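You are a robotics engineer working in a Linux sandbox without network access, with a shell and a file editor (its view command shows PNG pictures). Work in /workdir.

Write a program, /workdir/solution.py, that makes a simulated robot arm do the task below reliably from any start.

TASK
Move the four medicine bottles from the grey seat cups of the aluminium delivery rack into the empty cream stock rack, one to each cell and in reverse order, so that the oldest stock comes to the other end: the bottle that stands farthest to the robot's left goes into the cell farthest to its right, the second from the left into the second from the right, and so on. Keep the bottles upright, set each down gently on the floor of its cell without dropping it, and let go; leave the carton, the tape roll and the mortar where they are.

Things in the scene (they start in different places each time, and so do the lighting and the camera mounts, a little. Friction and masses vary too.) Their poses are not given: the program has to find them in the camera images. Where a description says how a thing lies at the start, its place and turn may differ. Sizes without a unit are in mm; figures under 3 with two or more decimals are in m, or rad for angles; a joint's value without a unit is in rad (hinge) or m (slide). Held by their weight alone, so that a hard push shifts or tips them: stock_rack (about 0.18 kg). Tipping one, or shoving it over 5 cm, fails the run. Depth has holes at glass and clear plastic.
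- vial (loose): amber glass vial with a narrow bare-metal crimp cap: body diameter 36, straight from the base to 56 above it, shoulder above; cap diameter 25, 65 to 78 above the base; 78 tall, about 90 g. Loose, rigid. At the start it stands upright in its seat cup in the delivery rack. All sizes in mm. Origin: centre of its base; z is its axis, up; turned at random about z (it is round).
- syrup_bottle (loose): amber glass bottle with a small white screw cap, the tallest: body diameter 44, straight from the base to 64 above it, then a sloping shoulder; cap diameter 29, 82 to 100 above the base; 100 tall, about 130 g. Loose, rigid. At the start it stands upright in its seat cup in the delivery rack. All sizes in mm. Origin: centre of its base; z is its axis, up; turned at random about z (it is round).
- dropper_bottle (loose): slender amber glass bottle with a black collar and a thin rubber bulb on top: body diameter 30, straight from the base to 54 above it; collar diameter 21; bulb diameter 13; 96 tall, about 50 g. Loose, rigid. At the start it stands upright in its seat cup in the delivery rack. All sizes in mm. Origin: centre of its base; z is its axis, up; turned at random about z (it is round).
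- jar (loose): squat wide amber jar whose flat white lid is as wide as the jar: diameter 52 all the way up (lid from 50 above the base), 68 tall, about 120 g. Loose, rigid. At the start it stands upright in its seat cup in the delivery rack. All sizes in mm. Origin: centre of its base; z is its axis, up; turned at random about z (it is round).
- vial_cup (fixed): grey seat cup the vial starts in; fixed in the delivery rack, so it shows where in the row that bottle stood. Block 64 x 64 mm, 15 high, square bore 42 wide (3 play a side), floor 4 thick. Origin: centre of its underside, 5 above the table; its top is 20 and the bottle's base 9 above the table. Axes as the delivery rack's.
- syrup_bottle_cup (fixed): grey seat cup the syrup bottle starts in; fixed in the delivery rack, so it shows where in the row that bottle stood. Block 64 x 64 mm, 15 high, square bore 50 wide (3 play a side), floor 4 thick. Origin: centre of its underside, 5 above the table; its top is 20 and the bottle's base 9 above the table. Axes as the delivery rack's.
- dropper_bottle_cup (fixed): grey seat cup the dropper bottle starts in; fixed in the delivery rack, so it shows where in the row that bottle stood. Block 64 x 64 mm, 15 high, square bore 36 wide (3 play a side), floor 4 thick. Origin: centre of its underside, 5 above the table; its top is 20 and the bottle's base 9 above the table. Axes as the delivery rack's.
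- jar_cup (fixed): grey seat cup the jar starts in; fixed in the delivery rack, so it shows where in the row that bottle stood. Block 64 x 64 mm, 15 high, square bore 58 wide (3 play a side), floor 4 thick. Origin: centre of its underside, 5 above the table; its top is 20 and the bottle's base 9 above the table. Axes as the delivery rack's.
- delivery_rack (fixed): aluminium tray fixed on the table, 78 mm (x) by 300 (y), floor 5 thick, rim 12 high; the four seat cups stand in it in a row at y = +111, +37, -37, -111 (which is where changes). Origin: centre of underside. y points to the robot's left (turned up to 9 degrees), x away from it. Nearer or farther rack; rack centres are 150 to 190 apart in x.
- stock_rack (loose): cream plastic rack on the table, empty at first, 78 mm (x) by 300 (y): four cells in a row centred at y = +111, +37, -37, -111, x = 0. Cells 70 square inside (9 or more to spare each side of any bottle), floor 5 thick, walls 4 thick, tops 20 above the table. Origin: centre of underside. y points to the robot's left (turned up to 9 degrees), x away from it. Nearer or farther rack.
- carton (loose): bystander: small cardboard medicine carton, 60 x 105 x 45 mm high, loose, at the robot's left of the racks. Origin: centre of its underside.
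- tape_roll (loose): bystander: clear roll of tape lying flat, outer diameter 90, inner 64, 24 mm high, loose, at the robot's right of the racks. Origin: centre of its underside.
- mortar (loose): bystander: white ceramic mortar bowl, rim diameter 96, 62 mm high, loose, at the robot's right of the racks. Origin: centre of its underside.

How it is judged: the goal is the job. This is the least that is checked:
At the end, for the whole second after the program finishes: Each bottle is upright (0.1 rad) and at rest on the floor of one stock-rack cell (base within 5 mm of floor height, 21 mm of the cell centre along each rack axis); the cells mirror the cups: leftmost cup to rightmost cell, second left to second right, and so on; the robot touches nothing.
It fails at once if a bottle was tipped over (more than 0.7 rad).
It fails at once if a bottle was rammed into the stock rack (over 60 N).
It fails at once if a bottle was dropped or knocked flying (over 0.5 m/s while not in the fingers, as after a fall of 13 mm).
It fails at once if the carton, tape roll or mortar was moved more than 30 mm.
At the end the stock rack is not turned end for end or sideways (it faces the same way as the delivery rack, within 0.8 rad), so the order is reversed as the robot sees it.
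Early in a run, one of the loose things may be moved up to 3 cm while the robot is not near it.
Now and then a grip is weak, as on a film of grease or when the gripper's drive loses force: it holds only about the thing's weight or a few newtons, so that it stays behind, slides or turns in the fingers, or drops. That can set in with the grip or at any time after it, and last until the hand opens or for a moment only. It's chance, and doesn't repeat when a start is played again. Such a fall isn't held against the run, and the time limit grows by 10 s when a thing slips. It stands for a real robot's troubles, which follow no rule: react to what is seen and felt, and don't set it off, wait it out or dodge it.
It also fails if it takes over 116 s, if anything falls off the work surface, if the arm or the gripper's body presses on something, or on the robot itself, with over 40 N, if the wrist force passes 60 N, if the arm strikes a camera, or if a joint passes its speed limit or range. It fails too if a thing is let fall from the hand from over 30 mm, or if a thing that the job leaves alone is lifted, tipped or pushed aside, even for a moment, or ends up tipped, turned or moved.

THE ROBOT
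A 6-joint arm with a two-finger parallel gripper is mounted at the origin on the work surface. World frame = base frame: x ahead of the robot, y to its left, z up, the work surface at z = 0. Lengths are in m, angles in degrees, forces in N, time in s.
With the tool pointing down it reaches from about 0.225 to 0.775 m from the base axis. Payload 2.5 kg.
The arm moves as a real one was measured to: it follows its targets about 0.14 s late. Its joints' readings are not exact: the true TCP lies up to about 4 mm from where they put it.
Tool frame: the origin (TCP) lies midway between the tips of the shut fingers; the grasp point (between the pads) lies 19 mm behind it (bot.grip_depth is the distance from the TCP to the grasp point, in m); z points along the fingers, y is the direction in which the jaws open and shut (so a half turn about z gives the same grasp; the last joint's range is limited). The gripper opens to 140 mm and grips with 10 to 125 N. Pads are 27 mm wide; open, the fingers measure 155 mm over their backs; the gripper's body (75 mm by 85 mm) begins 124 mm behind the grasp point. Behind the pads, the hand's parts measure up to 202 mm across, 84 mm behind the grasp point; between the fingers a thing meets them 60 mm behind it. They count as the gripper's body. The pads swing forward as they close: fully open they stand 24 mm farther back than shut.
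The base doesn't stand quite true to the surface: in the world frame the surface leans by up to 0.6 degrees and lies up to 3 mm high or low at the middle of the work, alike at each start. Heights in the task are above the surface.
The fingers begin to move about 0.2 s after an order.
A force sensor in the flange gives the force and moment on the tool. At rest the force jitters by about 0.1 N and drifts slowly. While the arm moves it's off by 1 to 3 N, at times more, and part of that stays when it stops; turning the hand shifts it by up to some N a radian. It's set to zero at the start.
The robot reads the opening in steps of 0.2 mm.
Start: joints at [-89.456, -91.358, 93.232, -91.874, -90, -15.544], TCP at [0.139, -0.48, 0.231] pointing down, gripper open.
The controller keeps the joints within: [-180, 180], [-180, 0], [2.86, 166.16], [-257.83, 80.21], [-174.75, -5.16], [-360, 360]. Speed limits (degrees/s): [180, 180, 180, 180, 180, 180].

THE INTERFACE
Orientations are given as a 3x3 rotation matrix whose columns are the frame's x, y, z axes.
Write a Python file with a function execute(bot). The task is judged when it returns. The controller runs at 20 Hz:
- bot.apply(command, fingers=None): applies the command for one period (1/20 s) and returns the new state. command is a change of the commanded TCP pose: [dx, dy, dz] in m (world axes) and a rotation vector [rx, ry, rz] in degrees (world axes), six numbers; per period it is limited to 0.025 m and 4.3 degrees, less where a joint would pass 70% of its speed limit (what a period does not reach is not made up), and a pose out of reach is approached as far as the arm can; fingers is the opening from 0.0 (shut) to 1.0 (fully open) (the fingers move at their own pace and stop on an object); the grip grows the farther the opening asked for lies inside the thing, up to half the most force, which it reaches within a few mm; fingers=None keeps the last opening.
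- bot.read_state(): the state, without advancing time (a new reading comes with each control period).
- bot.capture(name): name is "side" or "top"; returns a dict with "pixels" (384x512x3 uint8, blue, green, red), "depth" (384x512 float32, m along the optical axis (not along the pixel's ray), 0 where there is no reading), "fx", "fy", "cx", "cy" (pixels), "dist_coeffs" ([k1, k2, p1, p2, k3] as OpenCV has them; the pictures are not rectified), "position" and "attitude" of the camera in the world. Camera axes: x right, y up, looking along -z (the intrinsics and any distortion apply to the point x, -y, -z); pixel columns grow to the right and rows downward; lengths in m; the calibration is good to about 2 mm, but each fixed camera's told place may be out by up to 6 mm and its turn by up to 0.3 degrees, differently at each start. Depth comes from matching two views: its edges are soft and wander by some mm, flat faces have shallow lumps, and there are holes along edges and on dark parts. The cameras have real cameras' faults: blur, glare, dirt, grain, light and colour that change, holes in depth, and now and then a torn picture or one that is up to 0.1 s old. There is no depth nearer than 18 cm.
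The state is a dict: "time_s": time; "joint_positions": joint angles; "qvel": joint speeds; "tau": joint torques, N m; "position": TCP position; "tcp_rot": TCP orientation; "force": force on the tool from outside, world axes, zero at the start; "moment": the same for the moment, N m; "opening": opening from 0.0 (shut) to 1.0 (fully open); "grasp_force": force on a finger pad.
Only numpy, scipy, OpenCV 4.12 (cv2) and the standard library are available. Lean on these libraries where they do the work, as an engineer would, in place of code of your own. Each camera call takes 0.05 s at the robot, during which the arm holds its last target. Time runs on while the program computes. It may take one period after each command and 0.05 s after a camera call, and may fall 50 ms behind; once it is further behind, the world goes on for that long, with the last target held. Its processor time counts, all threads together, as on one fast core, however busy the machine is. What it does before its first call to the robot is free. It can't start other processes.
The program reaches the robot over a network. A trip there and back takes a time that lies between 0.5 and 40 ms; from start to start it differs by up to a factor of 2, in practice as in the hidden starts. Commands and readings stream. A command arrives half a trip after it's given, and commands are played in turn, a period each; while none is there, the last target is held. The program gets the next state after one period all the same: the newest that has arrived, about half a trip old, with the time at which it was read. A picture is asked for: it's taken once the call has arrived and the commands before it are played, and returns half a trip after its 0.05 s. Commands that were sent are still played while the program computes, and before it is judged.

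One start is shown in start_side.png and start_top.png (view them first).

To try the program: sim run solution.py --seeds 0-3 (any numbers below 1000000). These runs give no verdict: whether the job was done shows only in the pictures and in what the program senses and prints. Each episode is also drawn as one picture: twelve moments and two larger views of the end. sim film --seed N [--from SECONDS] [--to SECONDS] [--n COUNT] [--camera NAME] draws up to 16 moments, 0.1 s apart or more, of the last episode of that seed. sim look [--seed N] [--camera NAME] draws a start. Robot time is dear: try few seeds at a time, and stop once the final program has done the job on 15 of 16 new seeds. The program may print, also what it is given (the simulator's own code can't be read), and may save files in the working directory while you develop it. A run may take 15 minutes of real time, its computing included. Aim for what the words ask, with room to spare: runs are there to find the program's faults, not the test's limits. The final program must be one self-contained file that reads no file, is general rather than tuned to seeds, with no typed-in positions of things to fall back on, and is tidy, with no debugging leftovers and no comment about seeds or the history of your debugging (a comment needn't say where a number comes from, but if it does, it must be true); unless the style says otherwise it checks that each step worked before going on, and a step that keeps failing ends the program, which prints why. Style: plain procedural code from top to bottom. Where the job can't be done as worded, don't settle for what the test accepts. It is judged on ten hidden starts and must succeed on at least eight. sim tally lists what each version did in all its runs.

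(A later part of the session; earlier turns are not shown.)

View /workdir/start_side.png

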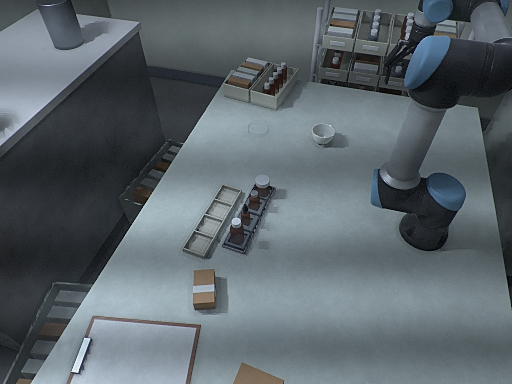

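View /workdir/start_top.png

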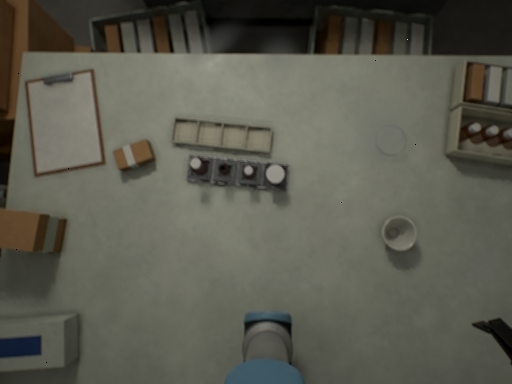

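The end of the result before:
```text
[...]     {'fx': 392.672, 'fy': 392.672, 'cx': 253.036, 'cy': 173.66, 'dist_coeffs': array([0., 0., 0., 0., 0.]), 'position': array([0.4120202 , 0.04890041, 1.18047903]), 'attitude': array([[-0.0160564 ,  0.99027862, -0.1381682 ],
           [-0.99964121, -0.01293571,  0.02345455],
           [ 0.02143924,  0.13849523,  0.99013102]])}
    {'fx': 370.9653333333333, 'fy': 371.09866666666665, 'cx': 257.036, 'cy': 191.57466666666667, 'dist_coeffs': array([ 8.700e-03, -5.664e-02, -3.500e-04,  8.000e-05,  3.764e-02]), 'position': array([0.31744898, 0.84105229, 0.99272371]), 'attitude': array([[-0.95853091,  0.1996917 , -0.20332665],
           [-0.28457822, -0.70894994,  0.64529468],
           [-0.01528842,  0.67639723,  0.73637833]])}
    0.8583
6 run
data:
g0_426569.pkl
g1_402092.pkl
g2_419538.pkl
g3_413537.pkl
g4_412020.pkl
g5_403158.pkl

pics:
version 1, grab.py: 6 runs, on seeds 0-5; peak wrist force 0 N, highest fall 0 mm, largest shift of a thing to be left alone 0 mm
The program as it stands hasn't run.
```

```bash
cd /workdir; cat > viz.py <<'E'
import pickle,glob,numpy as np,cv2
def proj(c,P):
    q=(P-c['position'])@c['attitude']*[1,-1,-1]
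    sh=q.shape
    return cv2.projectPoints(q.reshape(-1,3),np.zeros(3),np.zeros(3),np.array([[c['fx'],0,c['cx']],[0,c['fy'],c['cy']],[0,0,1]]),c['dist_coeffs'])[0].reshape(sh[:-1]+(2,))
def cloud(c,d):
    u,v=np.meshgrid(np.arange(512.),np.arange(384.))
    n=cv2.undistortPoints(np.stack([u,v],-1).reshape(-1,1,2),np.array([[c['fx'],0,c['cx']],[0,c['fy'],c['cy']],[0,0,1]]),c['dist_coeffs']).reshape(384,512,2)
    return np.stack([n[...,0]*d,-n[...,1]*d,-d],-1)@c['attitude'].T+c['position']
if __name__=='__main__':
  for i,f in enumerate(sorted(glob.glob('data/g*.pkl'))):
    D=pickle.load(open(f,'rb')); rows=[]
    for k in('top','side'):
        c=D[k][0]; im=np.median([x['pixels'] for x in D[k]],0).astype(np.uint8)
        ds=np.array([x['depth'] for x in D[k]]); ds[ds==0]=np.nan; d=np.nanmedian(ds,0)
        z=cloud(c,d)[...,2]
        zz=cv2.applyColorMap(np.clip((np.nan_to_num(z)+.015)/.13*255,0,255).astype(np.uint8),cv2.COLORMAP_TURBO); zz[np.isnan(z)]=0
        u,v=proj(c,np.array([.52,0.03,0.])).astype(int)
        s=np.s_[v-65:v+55,u-90:u+90]
        rows.append(np.hstack([cv2.resize(a[s],None,fx=4,fy=4,interpolation=m) for a,m in((im,cv2.INTER_CUBIC),(zz,cv2.INTER_NEAREST))]))
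    cv2.imwrite('pics/v%d.png'%i,np.vstack(rows))
E
python3 viz.py 2>/dev/null; ls pics
```

View /workdir/pics/v0.png

View /workdir/pics/v1.png

View /workdir/pics/v3.png

```text
v0.png
v1.png
v2.png
v3.png
v4.png
v5.png
```

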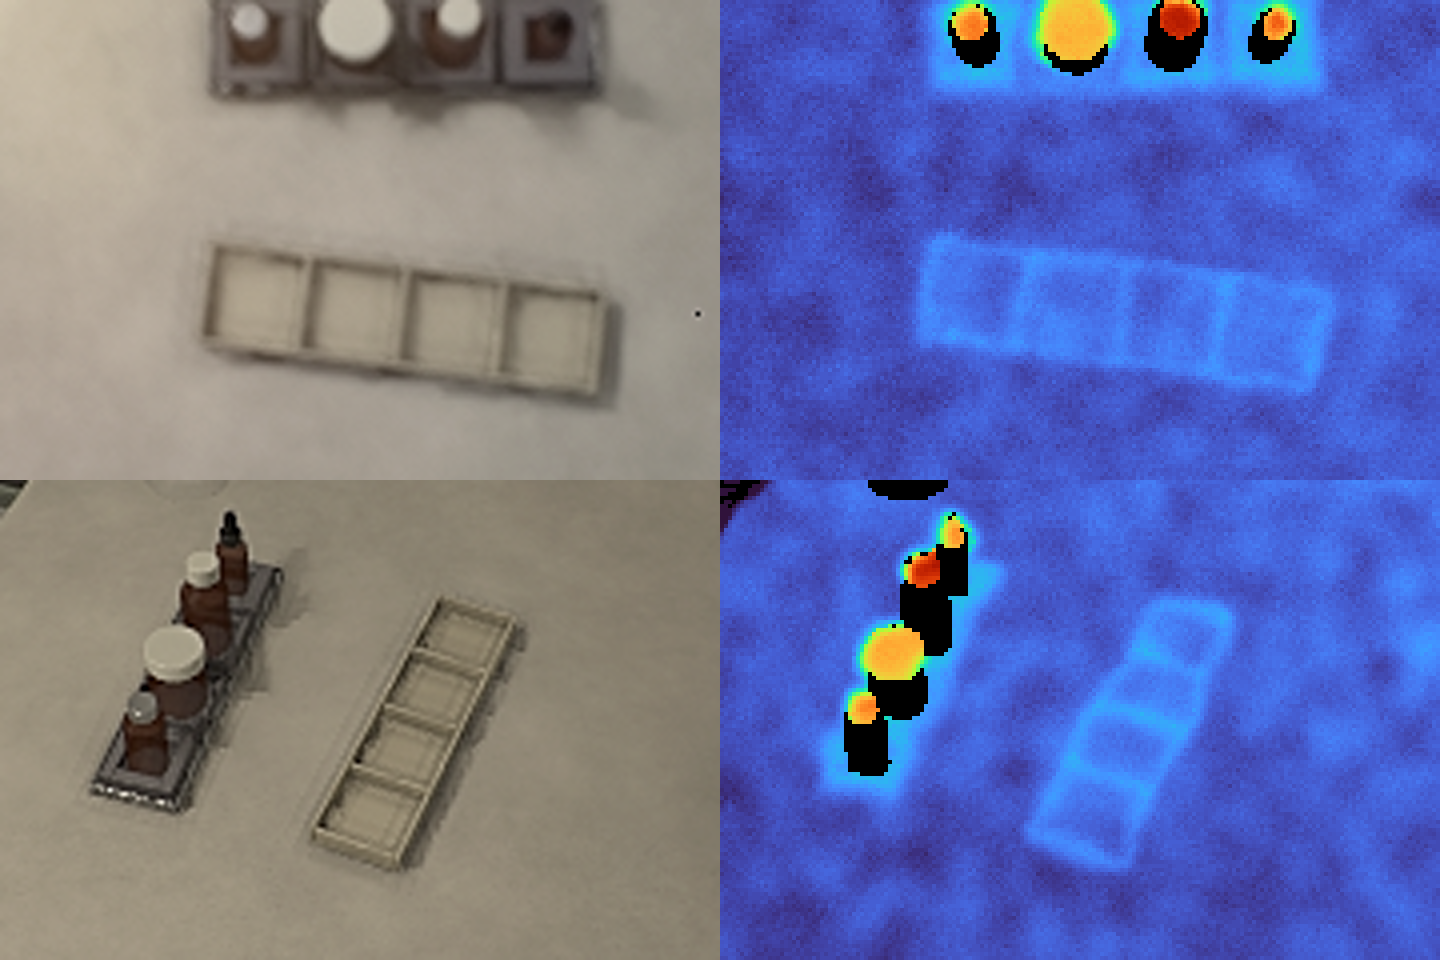

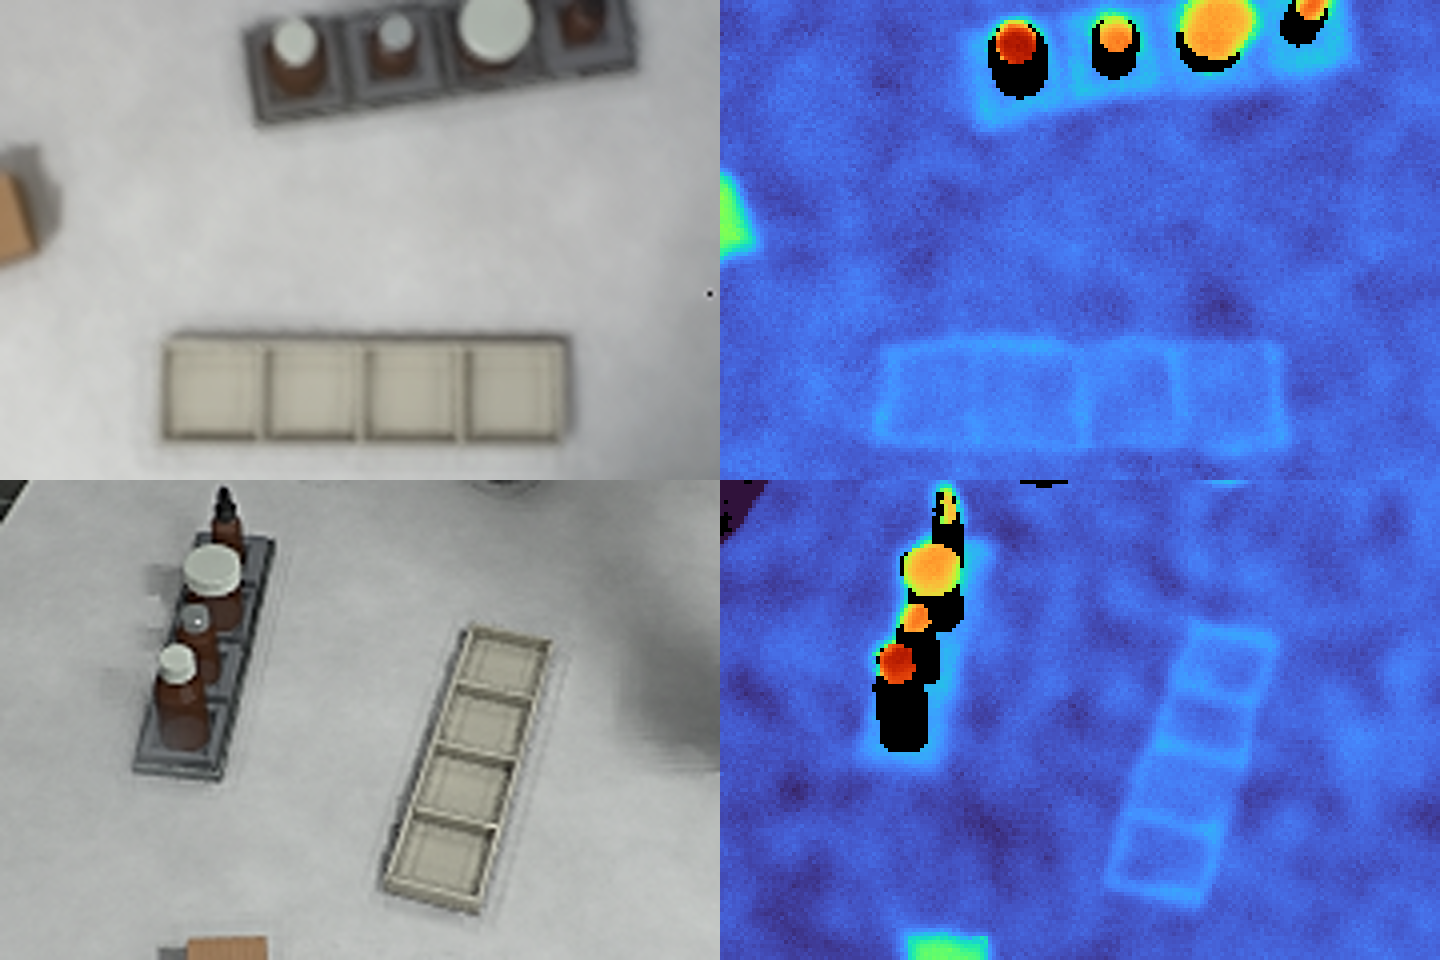

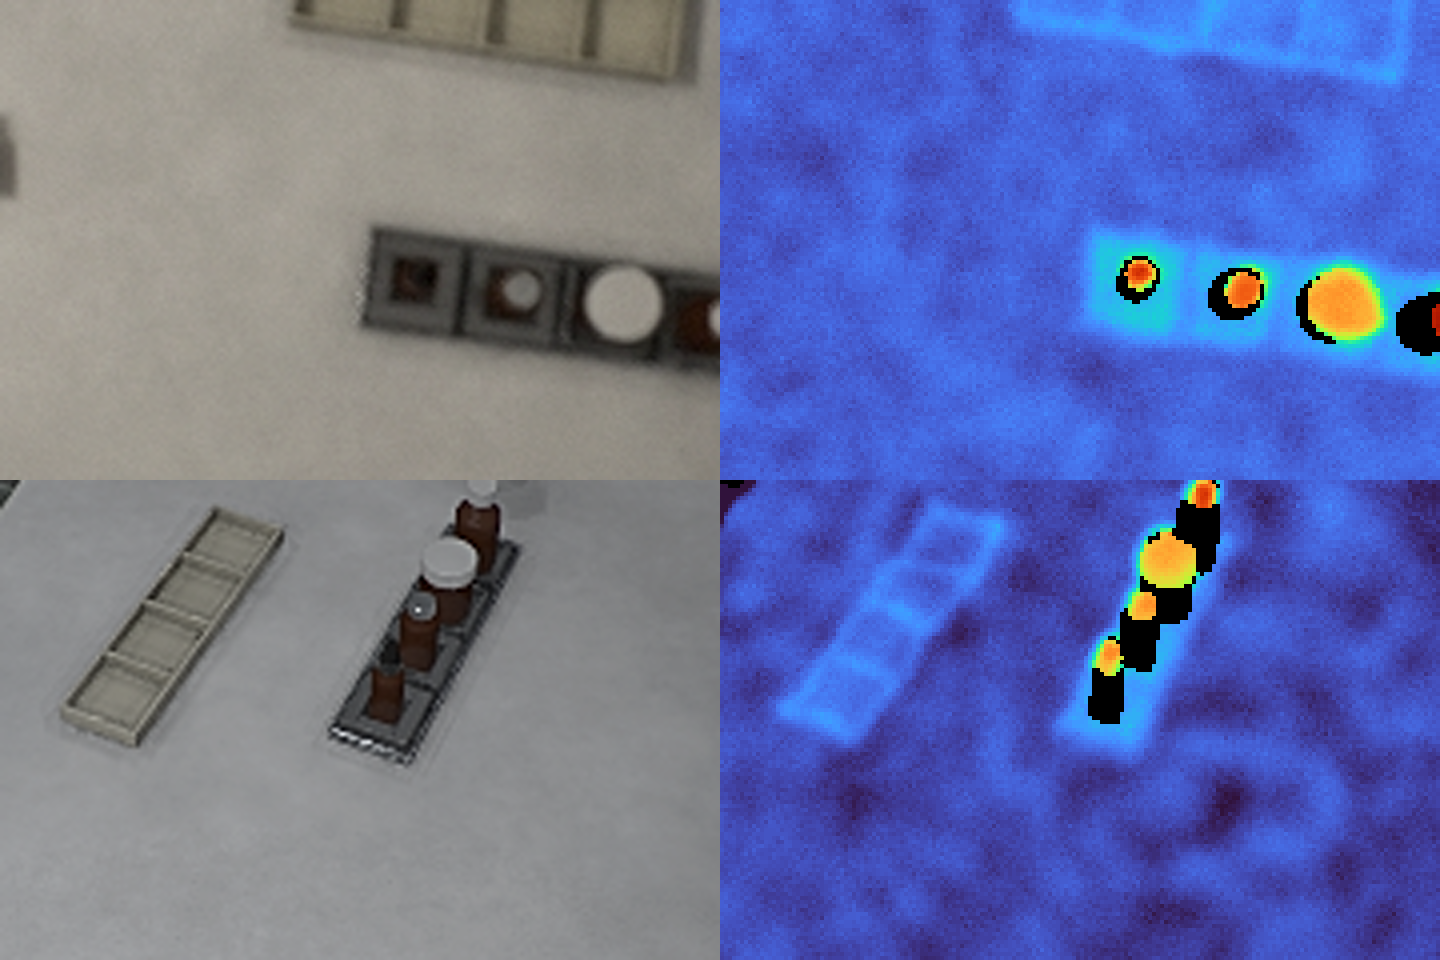

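```bash
cd /workdir; cat > pl.py <<'E'
from viz import *
import warnings; warnings.simplefilter('ignore')
out=[]
for i,f in enumerate(sorted(glob.glob('data/g*.pkl'))):
    D=pickle.load(open(f,'rb')); row=[]
    for k in('top','side'):
        c=D[k][0]
        ds=np.array([x['depth'] for x in D[k]]); h=(ds==0).mean(0); ds[ds==0]=np.nan; d=np.nanmedian(ds,0)
        P=cloud(c,d); m=(abs(P[...,0]-.52)<.25)&(abs(P[...,1])<.4)&(abs(P[...,2])<.03)
        p=P[m];A=np.c_[p[:,0]-.52,p[:,1],np.ones(len(p))];w=np.ones(len(p),bool)
        for t in(.01,.006,.005,.005):
            co=np.linalg.lstsq(A[w],p[w,2],rcond=None)[0]; w=abs(A@co-p[:,2])<t
        print(i,k,np.degrees(co[:2]).round(2),(co[2]*1e3).round(1),(A@co-p[:,2])[w].std().round(4),'frame noise',np.nanmedian(np.nanstd(ds,0)[m]).round(4))
        u,v=proj(c,np.array([.52,0.0,0.])).astype(int)
        s=np.s_[v-85:v+65,u-100:u+100]
        if i<6: row+= [cv2.resize(a[s],None,fx=2,fy=2,interpolation=0) for a in (c['pixels'],cv2.cvtColor((h*255).astype(np.uint8),8))]
    out.append(np.hstack(row))
cv2.imwrite('pics/h.png',np.vstack(out[:4]))
E
python3 pl.py; sim look --seed 1 --camera side; ls pics
```

View /workdir/pics/h.png

```text
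0 top [-0.14 -0.46] -2.5 0.002 frame noise 0.0025
0 side [-0.02 -0.58] -2.3 0.0021 frame noise 0.0028
1 top [-0.33  0.07] -0.0 0.0021 frame noise 0.0025
1 side [-0.31 -0.31] -1.6 0.0021 frame noise 0.0028
2 top [-0.1  -0.19] -3.2 0.0019 frame noise 0.0025
2 side [-0.4 -0.1] -5.5 0.0022 frame noise 0.0027
3 top [ 0.05 -0.25] 0.1 0.002 frame noise 0.0025
3 side [ 0.14 -0.16] -4.9 0.0022 frame noise 0.0028
4 top [-0.22 -0.23] 1.4 0.002 frame noise 0.0025
4 side [-0.09 -0.22] 1.9 0.0022 frame noise 0.0028
5 top [-0.12 -0.27] 1.4 0.002 frame noise 0.0025
5 side [-0.14 -0.1 ] -8.5 0.0022 frame noise 0.0028
picture: /workdir/pics/look_1.png
h.png
look_1.png
v0.png
v1.png
v2.png
v3.png
v4.png
v5.png
```

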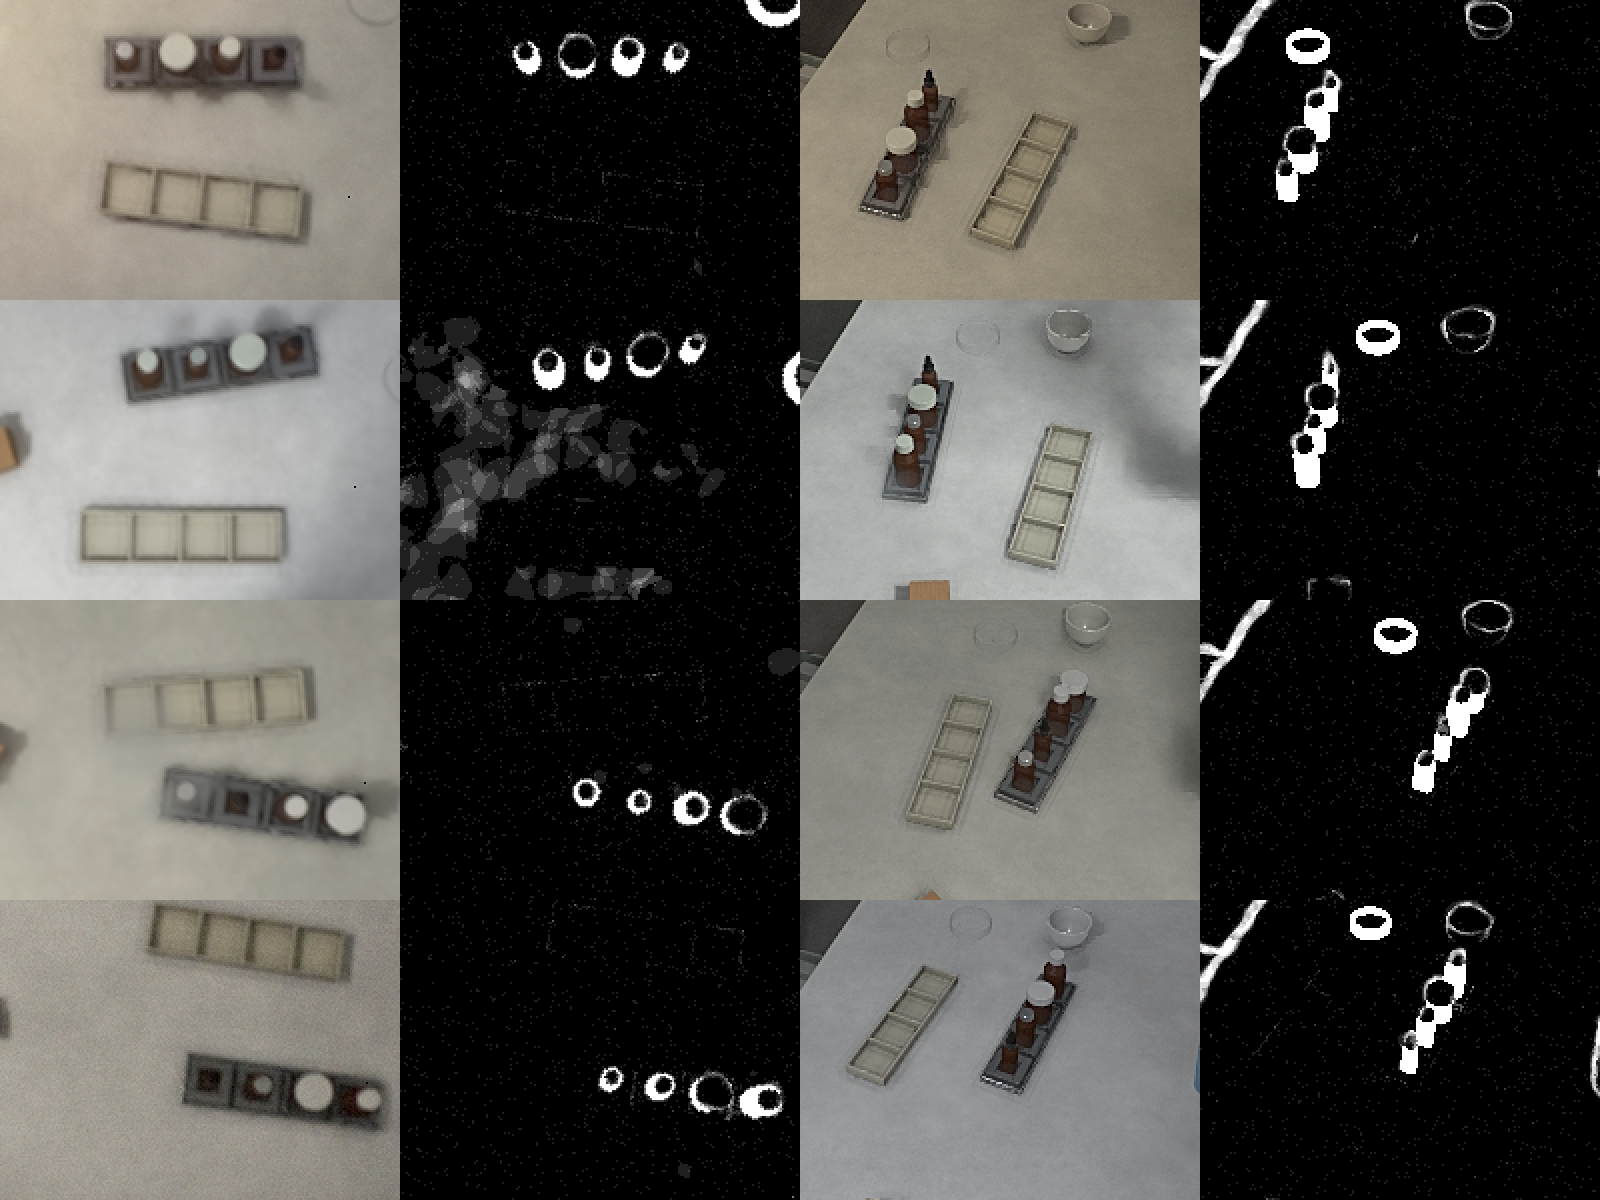

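```bash
cd /workdir; cat > per.py <<'E'
import cv2
import numpy as np
from scipy import ndimage
from scipy.optimize import least_squares, linear_sum_assignment, minimize
from scipy.spatial.transform import Rotation

cv2.setNumThreads(1)

UP = np.array([0.0, 0.0, 1.0])
# Each bottle: convex solids of revolution as (height, radius) in mm, the glass first.
SHAPES = {
    "vial": [[(0, 18), (56, 18), (61, 15), (65, 10)], [(65, 12.5), (78, 12.5)]],
    "syrup bottle": [[(0, 22), (64, 22), (73, 18), (82, 12)], [(82, 14.5), (100, 14.5)]],
    "dropper bottle": [[(0, 15), (54, 15), (62, 9)], [(62, 10.5), (75, 10.5)], [(75, 6.5), (95, 6)]],
    "jar": [[(0, 25.5), (50, 25.5)], [(50, 26), (68, 26)]],
}
RADIUS = {name: parts[0][0][1] / 1000 for name, parts in SHAPES.items()}
HEIGHT = {name: parts[-1][-1][0] / 1000 for name, parts in SHAPES.items()}
CELL_Y = np.array([0.111, 0.037, -0.037, -0.111])
CUP_FLOOR, CELL_FLOOR, WALL_TOP = 0.009, 0.005, 0.020
AREA = np.array([[0.25, -0.42], [0.80, 0.42]])
MIDDLE = np.append(AREA.mean(0), 0.0)

def turn(yaw):
    return Rotation.from_euler("z", yaw).as_matrix()

def make_camera(shot):
    matrix = np.array([[shot["fx"], 0, shot["cx"]], [0, shot["fy"], shot["cy"]], [0, 0, 1]])
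    rows, cols = np.indices(shot["depth"].shape, dtype=np.float32)
    flat = cv2.undistortPoints(np.dstack([cols, rows]).reshape(-1, 1, 2), matrix, shot["dist_coeffs"])
    rays = np.dstack([flat.reshape(*rows.shape, 2), np.ones_like(rows)])
    return {"matrix": matrix, "dist": np.array(shot["dist_coeffs"]), "rays": rays,
            "position": np.array(shot["position"]), "axes": shot["attitude"] * [1, -1, -1]}

def project(camera, points):
    local = (points.reshape(-1, 3) - camera["position"]) @ camera["axes"]
    return cv2.projectPoints(local, np.zeros(3), np.zeros(3), camera["matrix"], camera["dist"])[0][:, 0]

def make_view(camera, shots):
    depths = np.array([shot["depth"] for shot in shots])
    count = (depths > 0).sum(0)
    ordered = np.sort(depths, 0)
    depth = np.take_along_axis(ordered, (len(shots) - (count + 1) // 2).clip(0, len(shots) - 1)[None], 0)[0]
    points = camera["rays"] * depth[..., None] @ camera["axes"].T + camera["position"]
    hole = count == 0
    points[hole] = 0
    grey = np.median([cv2.cvtColor(shot["pixels"], cv2.COLOR_BGR2GRAY) for shot in shots], 0)
    return {"camera": camera, "grey": np.log(grey + 10).astype(np.float32), "hole": hole, "points": points}

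def in_area(points):
    return ((points[..., :2] > AREA[0]) & (points[..., :2] < AREA[1])).all(-1)

def level(camera, view):
    points = view["points"][::3, ::3]
    points = points[in_area(points) & (abs(points[..., 2]) < 0.03)] - MIDDLE
    terms = np.c_[points[:, :2], np.ones(len(points))]
    plane = least_squares(lambda p: terms @ p - points[:, 2], np.zeros(3), loss="cauchy", f_scale=0.002).x
    tilt = Rotation.from_rotvec([-plane[1], plane[0], 0]).as_matrix()
    camera["position"] = tilt @ (camera["position"] - MIDDLE - plane[2] * UP) + MIDDLE
    camera["axes"] = tilt @ camera["axes"]
    return plane

CIRCLE = np.array([[np.cos(a), np.sin(a), 0] for a in np.linspace(0, 2 * np.pi, 16, endpoint=False)]) * 1.013

def outlines(camera, name, base, axis, hidden):
    frame = Rotation.align_vectors([axis], [UP])[0].as_matrix() if axis[2] < 1 else np.eye(3)
    hulls = []
    for part in SHAPES[name]:
        rings = np.vstack([CIRCLE * r + UP * max(h, hidden * 1000) for h, r in part]) / 1000
        hulls.append(cv2.convexHull(project(camera, rings @ frame.T + base).astype(np.float32))[:, 0])
    return hulls

def coverage(hull, pixels):
    edges = np.roll(hull, -1, 0) - hull
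    normals = edges[:, ::-1] * [1, -1] / (np.linalg.norm(edges, axis=1, keepdims=True) + 1e-9)
    outside = (normals @ pixels.T - (normals * hull).sum(1)[:, None]).max(0)
    return np.clip(0.5 - outside / 2.5, 0, 1)

def paint(camera, pixels, name, base, axis=UP, hidden=0.008):
    glass, *tops = [coverage(hull, pixels) for hull in outlines(camera, name, base, axis, hidden)]
    top = np.max(tops, 0)
    return np.array([glass * (1 - top), top])

def patch(view, name, base):
    corners = np.vstack(outlines(view["camera"], name, base, UP, 0))
    low = np.maximum(corners.min(0).astype(int) - 6, 0)
    high = np.minimum(corners.max(0).astype(int) + 7, view["hole"].shape[::-1])
    rows, cols = np.mgrid[low[1]:high[1], low[0]:high[0]].reshape(2, -1)
    raised = view["points"][rows, cols, 2] > base[2] + 0.55 * HEIGHT[name]
    return np.c_[cols, rows].astype(np.float32), np.array([view["hole"][rows, cols], raised], float)

def fit_bottle(view, name, base, others):
    camera = view["camera"]
    pixels, seen = patch(view, name, base)
    reach = np.linalg.norm(base[:2] - camera["position"][:2])
    front, back = np.zeros_like(seen), np.zeros_like(seen)
    for other, place in others.items():
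        if other != name and np.linalg.norm(place - base) < 0.17:
            layer = front if np.linalg.norm(place[:2] - camera["position"][:2]) < reach else back
            drawn = paint(camera, pixels, other, place)
            layer += drawn * (1 - layer.sum(0))
    def misfit(shift):
        drawn = paint(camera, pixels, name, base + np.append(shift, 0) / 1000)
        drawn = front + (1 - front.sum(0)) * (drawn + (1 - drawn.sum(0)) * back)
        return ((drawn - seen) * [[1], [0.5]]).ravel()
    fit = least_squares(lambda s: misfit(s-100), np.full(2,100.), diff_step=0.003, max_nfev=8, xtol=1e-3)
    return base + np.append(fit.x-100, 0) / 1000, 2*fit.cost/((seen*[[1],[.25]]).sum()+1)

def find_bottles(top):
    z = top["points"][..., 2]
    labels, count = ndimage.label(ndimage.binary_opening((z > 0.052) & (z < 0.13) & in_area(top["points"]), np.ones((2,2))))
    fits, costs = [], []
    for label in range(1, count + 1):
        blob = top["points"][labels == label]
        if not 6 < len(blob) < 450: continue
        peak = np.percentile(blob[:, 2], 85)
        centre = blob[blob[:, 2] > peak - 0.012].mean(0)
        base = np.append(centre[:2], CUP_FLOOR)
        row = [fit_bottle(top, name, base, {}) for name in SHAPES]
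        fits.append([r[0] for r in row])
        costs.append([r[1] + max(abs(peak - CUP_FLOOR - HEIGHT[n])-0.006,0)*10 for r, n in zip(row, SHAPES)])
        print(len(blob),centre.round(3),round(peak,3),np.round(costs[-1],2))
    blobs, kinds = linear_sum_assignment(costs)
    return {list(SHAPES)[k]: fits[b][k] for b, k in zip(blobs, kinds)}

STEP = 0.002
def ridges(view):
    coarse = np.mgrid[AREA[0,0]:AREA[1,0]:56j, AREA[0,1]:AREA[1,1]:85j]
    pts = np.dstack([*coarse, np.full(coarse.shape[1:], WALL_TOP)])
    uv = project(view["camera"], pts).reshape(56, 85, 2).astype(np.float32)
    rows, cols = np.mgrid[0:276, 0:421].astype(np.float32) / 5
    uv = np.dstack([ndimage.map_coordinates(uv[..., i], [rows, cols], order=1) for i in (0, 1)])
    grey = cv2.remap(view["grey"], uv, None, cv2.INTER_CUBIC)
    blocked = cv2.dilate((view["hole"] | (view["points"][..., 2] > 0.04)).astype(np.uint8), np.ones((5, 5)))
    free = 1 - cv2.remap(blocked, uv, None, cv2.INTER_NEAREST, borderValue=1)
    out = []
    for order in ((2, 0), (0, 2)):
        r = -ndimage.gaussian_filter(grey, 1.0, order=order, truncate=6)
        out.append(np.tanh(r / 0.04) * free)
    return np.dstack(out).astype(np.float32), grey

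WALLS = [np.array([(x, y) for x in (-0.037, 0.037) for y in np.linspace(-0.148, 0.148, 100)]),
         np.array([(x, y) for y in np.linspace(-0.148, 0.148, 5) for x in np.linspace(-0.037, 0.037, 26)])]

def rack_score(ridge, pose):
    return [ndimage.map_coordinates(ridge[..., i], ((w @ turn(pose[2])[:2, :2].T + pose[:2] - AREA[0]) / STEP).T, order=1).mean() for i, w in enumerate(WALLS)]

def refine(ridge, pose):
    fit = minimize(lambda p: -sum(rack_score(ridge, p)), pose, method="Nelder-Mead",
                   options={"initial_simplex": pose + np.vstack([np.zeros(3), np.diag([0.002, 0.002, 0.015])]), "xatol": 3e-4, "fatol": 1e-3})
    return fit.x, -fit.fun / 2

def find_rack(ridge):
    best = (-1, None)
    for yaw in np.radians(np.arange(-16, 16.1, 1.5)):
        template = np.zeros((81, 161, 2), np.float32)
        for i, w in enumerate(WALLS):
            r, c = np.round(w @ turn(yaw)[:2, :2].T / STEP + [40, 80]).astype(int).T
            np.add.at(template[..., i], (r, c), 1 / len(w))
        _, score, _, (c, r) = cv2.minMaxLoc(cv2.matchTemplate(ridge, template, cv2.TM_CCORR))
        if score > best[0]:
            best = score, np.append(AREA[0] + STEP * np.array([r + 40, c + 80]), yaw)
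    return refine(ridge, best[1])
E
cat > t1.py <<'E'
from per import *
import pickle,glob,time
np.set_printoptions(suppress=True,precision=4,linewidth=150)
for i,f in enumerate(sorted(glob.glob('data/g*.pkl'))):
    D=pickle.load(open(f,'rb')); V={}
    t=time.process_time()
    for k in D:
        c=make_camera(D[k][0]); level(c,make_view(c,D[k][:5])); V[k]=make_view(c,D[k][:5])
    t1=time.process_time()
    B=find_bottles(V['top'])
    t2=time.process_time()
    R={}
    for k in V:
        b=dict(B)
        for it in range(3):
            for n in b: b[n],cost=fit_bottle(V[k],n,b[n],b)
        R[k]=b
    t3=time.process_time()
    o=sorted(B,key=lambda n:-B[n][1])
    for n in o: print(n.ljust(15),R['top'][n][:2],(R['side'][n]-R['top'][n])[:2]*1e3)
    for k in V: print(k,'pitch',np.linalg.norm(np.diff([R[k][n] for n in o],axis=0),axis=1))
    ims=[];P={}
    for k in V:
        r,g=ridges(V[k]); p,s=find_rack(r); P[k]=p; print(k,p,s)
        g=cv2.cvtColor(cv2.resize(np.clip(np.exp(g)*1.2,0,255).astype(np.uint8),None,fx=3,fy=3),8)
        for w in WALLS:
            for q in ((w@turn(p[2])[:2,:2].T+p[:2]-AREA[0])/STEP*3+1)[::3]: g[int(round(q[0])),int(round(q[1]))]=(0,0,255)
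        a,b=((p[:2]-AREA[0])/STEP*3).astype(int)
        ims.append(g[a-110:a+110,b-260:b+260])
    cv2.imwrite('pics/r%d.png'%i,np.hstack(ims))
    print('rack diff',(P['side']-P['top'])*1e3,'t',t1-t,t2-t1,t3-t2,time.process_time()-t3);print()
cv2.imwrite('pics/r.png',np.vstack([cv2.imread('pics/r%d.png'%i) for i in range(6)]))
E
OMP_NUM_THREADS=1 OPENBLAS_NUM_THREADS=1 python3 t1.py
```

View /workdir/pics/r.png

```text
244 [0.685 0.039 0.074] 0.076 [0.75 1.12 0.91 0.14]
84 [ 0.685 -0.034  0.104] 0.107 [0.48 0.12 0.51 1.06]
59 [0.683 0.114 0.084] 0.087 [0.15 0.61 0.37 1.01]
46 [ 0.689 -0.105  0.083] 0.086 [0.29 1.06 0.28 1.51]
vial            [0.6861 0.1151] [-0.0292  1.0591]
jar             [0.6891 0.0392] [-0.3956  0.2803]
syrup bottle    [ 0.689  -0.0355] [0.034  0.6476]
dropper bottle  [ 0.6902 -0.1077] [-0.0227 -0.7184]
top pitch [0.0759 0.0748 0.0722]
side pitch [0.0767 0.0744 0.0735]
top [ 0.4811  0.0011 -0.1019] 0.6663603186607361
side [ 0.4799  0.0011 -0.102 ] 0.8751742839813232
rack diff [-1.1873  0.0199 -0.1267] t 0.9363711679999998 0.5324666660000004 0.347170513 2.0672397439999997

225 [ 0.683 -0.07   0.075] 0.078 [0.72 1.12 0.87 0.16]
45 [ 0.695 -0.139  0.083] 0.086 [0.32 1.09 0.27 1.48]
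58 [0.675 0.003 0.081] 0.084 [0.14 0.68 0.37 1.01]
87 [0.665 0.074 0.104] 0.107 [0.47 0.11 0.5  1.04]
10 [ 0.473 -0.4    0.054] 0.055 [ 11.62 100.27  45.47   3.52]
syrup bottle    [0.6688 0.0753] [ 2.2277 -7.4674]
vial            [0.6785 0.0032] [ 2.6746 -9.0977]
jar             [ 0.6883 -0.071 ] [ 2.5166 -8.7022]
dropper bottle  [ 0.6982 -0.14  ] [  2.3194 -12.413 ]
top pitch [0.0728 0.0749 0.0696]
side pitch [0.0745 0.0745 0.0733]
top [ 0.4197  0.0351 -0.0316] 0.6032651662826538
side [ 0.4229  0.0258 -0.0306] 0.8779885172843933
rack diff [ 3.1803 -9.283   0.9857] t 0.28766537400000036 0.4035887320000002 0.25590855899999987 2.1576841610000006

65 [0.485 0.023 0.084] 0.087 [0.19 0.9  0.5  1.43]
45 [ 0.473 -0.052  0.089] 0.092 [0.57 1.35 0.29 1.78]
90 [ 0.461 -0.122  0.107] 0.109 [0.56 0.15 0.58 1.44]
223 [ 0.452 -0.2    0.074] 0.077 [0.8  1.22 1.04 0.26]
vial            [0.4854 0.0223] [-8.1985  0.9089]
dropper bottle  [ 0.4718 -0.0533] [-7.1688  1.558 ]
syrup bottle    [ 0.4619 -0.1265] [-8.0954  0.8344]
jar             [ 0.4521 -0.2002] [-7.7273  1.5512]
top pitch [0.0768 0.0738 0.0744]
side pitch [0.076  0.0747 0.0737]
top [ 0.6322 -0.0032  0.0632] 0.3719082176685333
side [ 0.6127 -0.0033  0.0683] 0.8465341329574585
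rack diff [-19.425   -0.1735   5.0956] t 0.35183519299999944 0.5614514269999997 0.4818022759999998 1.7124413580000013

40 [ 0.507 -0.008  0.092] 0.096 [0.56 1.31 0.28 1.84]
235 [ 0.488 -0.155  0.075] 0.078 [0.75 1.12 0.91 0.3 ]
58 [ 0.495 -0.083  0.084] 0.088 [0.19 0.71 0.44 1.39]
99 [ 0.477 -0.227  0.106] 0.109 [0.57 0.17 0.55 1.05]
dropper bottle  [ 0.5061 -0.0105] [3.2034 4.9554]
vial            [ 0.4963 -0.0829] [3.5005 5.0265]
jar             [ 0.4888 -0.1576] [3.7302 4.9224]
syrup bottle    [ 0.4771 -0.2294] [3.9193 6.181 ]
top pitch [0.0731 0.0751 0.0728]
side pitch [0.073  0.0751 0.0715]
top [ 0.712  -0.0605 -0.1348] 0.5683178901672363
side [ 0.7138 -0.0553 -0.1307] 0.6795802116394043
rack diff [1.7963 5.217  4.0832] t 0.21693480200000081 0.44847904399999905 0.36211366600000083 1.5276338529999993

231 [0.581 0.049 0.073] 0.076 [0.89 1.32 1.11 0.19]
35 [0.586 0.119 0.088] 0.091 [0.4  1.07 0.29 1.79]
81 [ 0.577 -0.022  0.105] 0.108 [0.49 0.16 0.52 1.19]
65 [ 0.573 -0.093  0.083] 0.086 [0.16 0.66 0.39 1.1 ]
dropper bottle  [0.5884 0.1234] [0.0733 6.0062]
jar             [0.583  0.0507] [0.7915 6.6317]
syrup bottle    [ 0.58   -0.0243] [1.0232 5.1298]
vial            [ 0.5734 -0.0942] [1.9463 5.7309]
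top pitch [0.0729 0.0751 0.0702]
side pitch [0.0722 0.0766 0.0695]
top [ 0.4791  0.0805 -0.1415] 0.5030599236488342
side [ 0.4689  0.085  -0.1359] 0.8307521343231201
rack diff [-10.2091   4.5174   5.5154] t 0.282060478 0.3387764459999989 0.2710628820000007 1.9662635909999988

229 [0.554 0.06  0.074] 0.076 [0.89 1.34 1.47 0.17]
83 [ 0.536 -0.08   0.106] 0.108 [0.51 0.15 0.54 1.21]
38 [ 0.543 -0.008  0.087] 0.09 [0.51 1.29 0.32 1.78]
60 [ 0.525 -0.153  0.082] 0.085 [0.17 0.74 0.42 1.45]
jar             [0.5568 0.0605] [3.8439 0.6669]
dropper bottle  [ 0.5463 -0.0093] [ 5.5371 -0.6612]
syrup bottle    [ 0.5378 -0.0835] [ 6.185  -2.2133]
vial            [ 0.528  -0.1551] [ 6.708  -2.3646]
top pitch [0.0706 0.0747 0.0722]
side pitch [0.0717 0.0762 0.0723]
top [ 0.5511 -0.0481 -0.1243] 0.4056452512741089
side [ 0.7076 -0.0488 -0.0955] 0.80303555727005
rack diff [156.4728  -0.7163  28.7946] t 0.365089612000002 0.523963663 0.42363306799999734 1.8746506969999999
```

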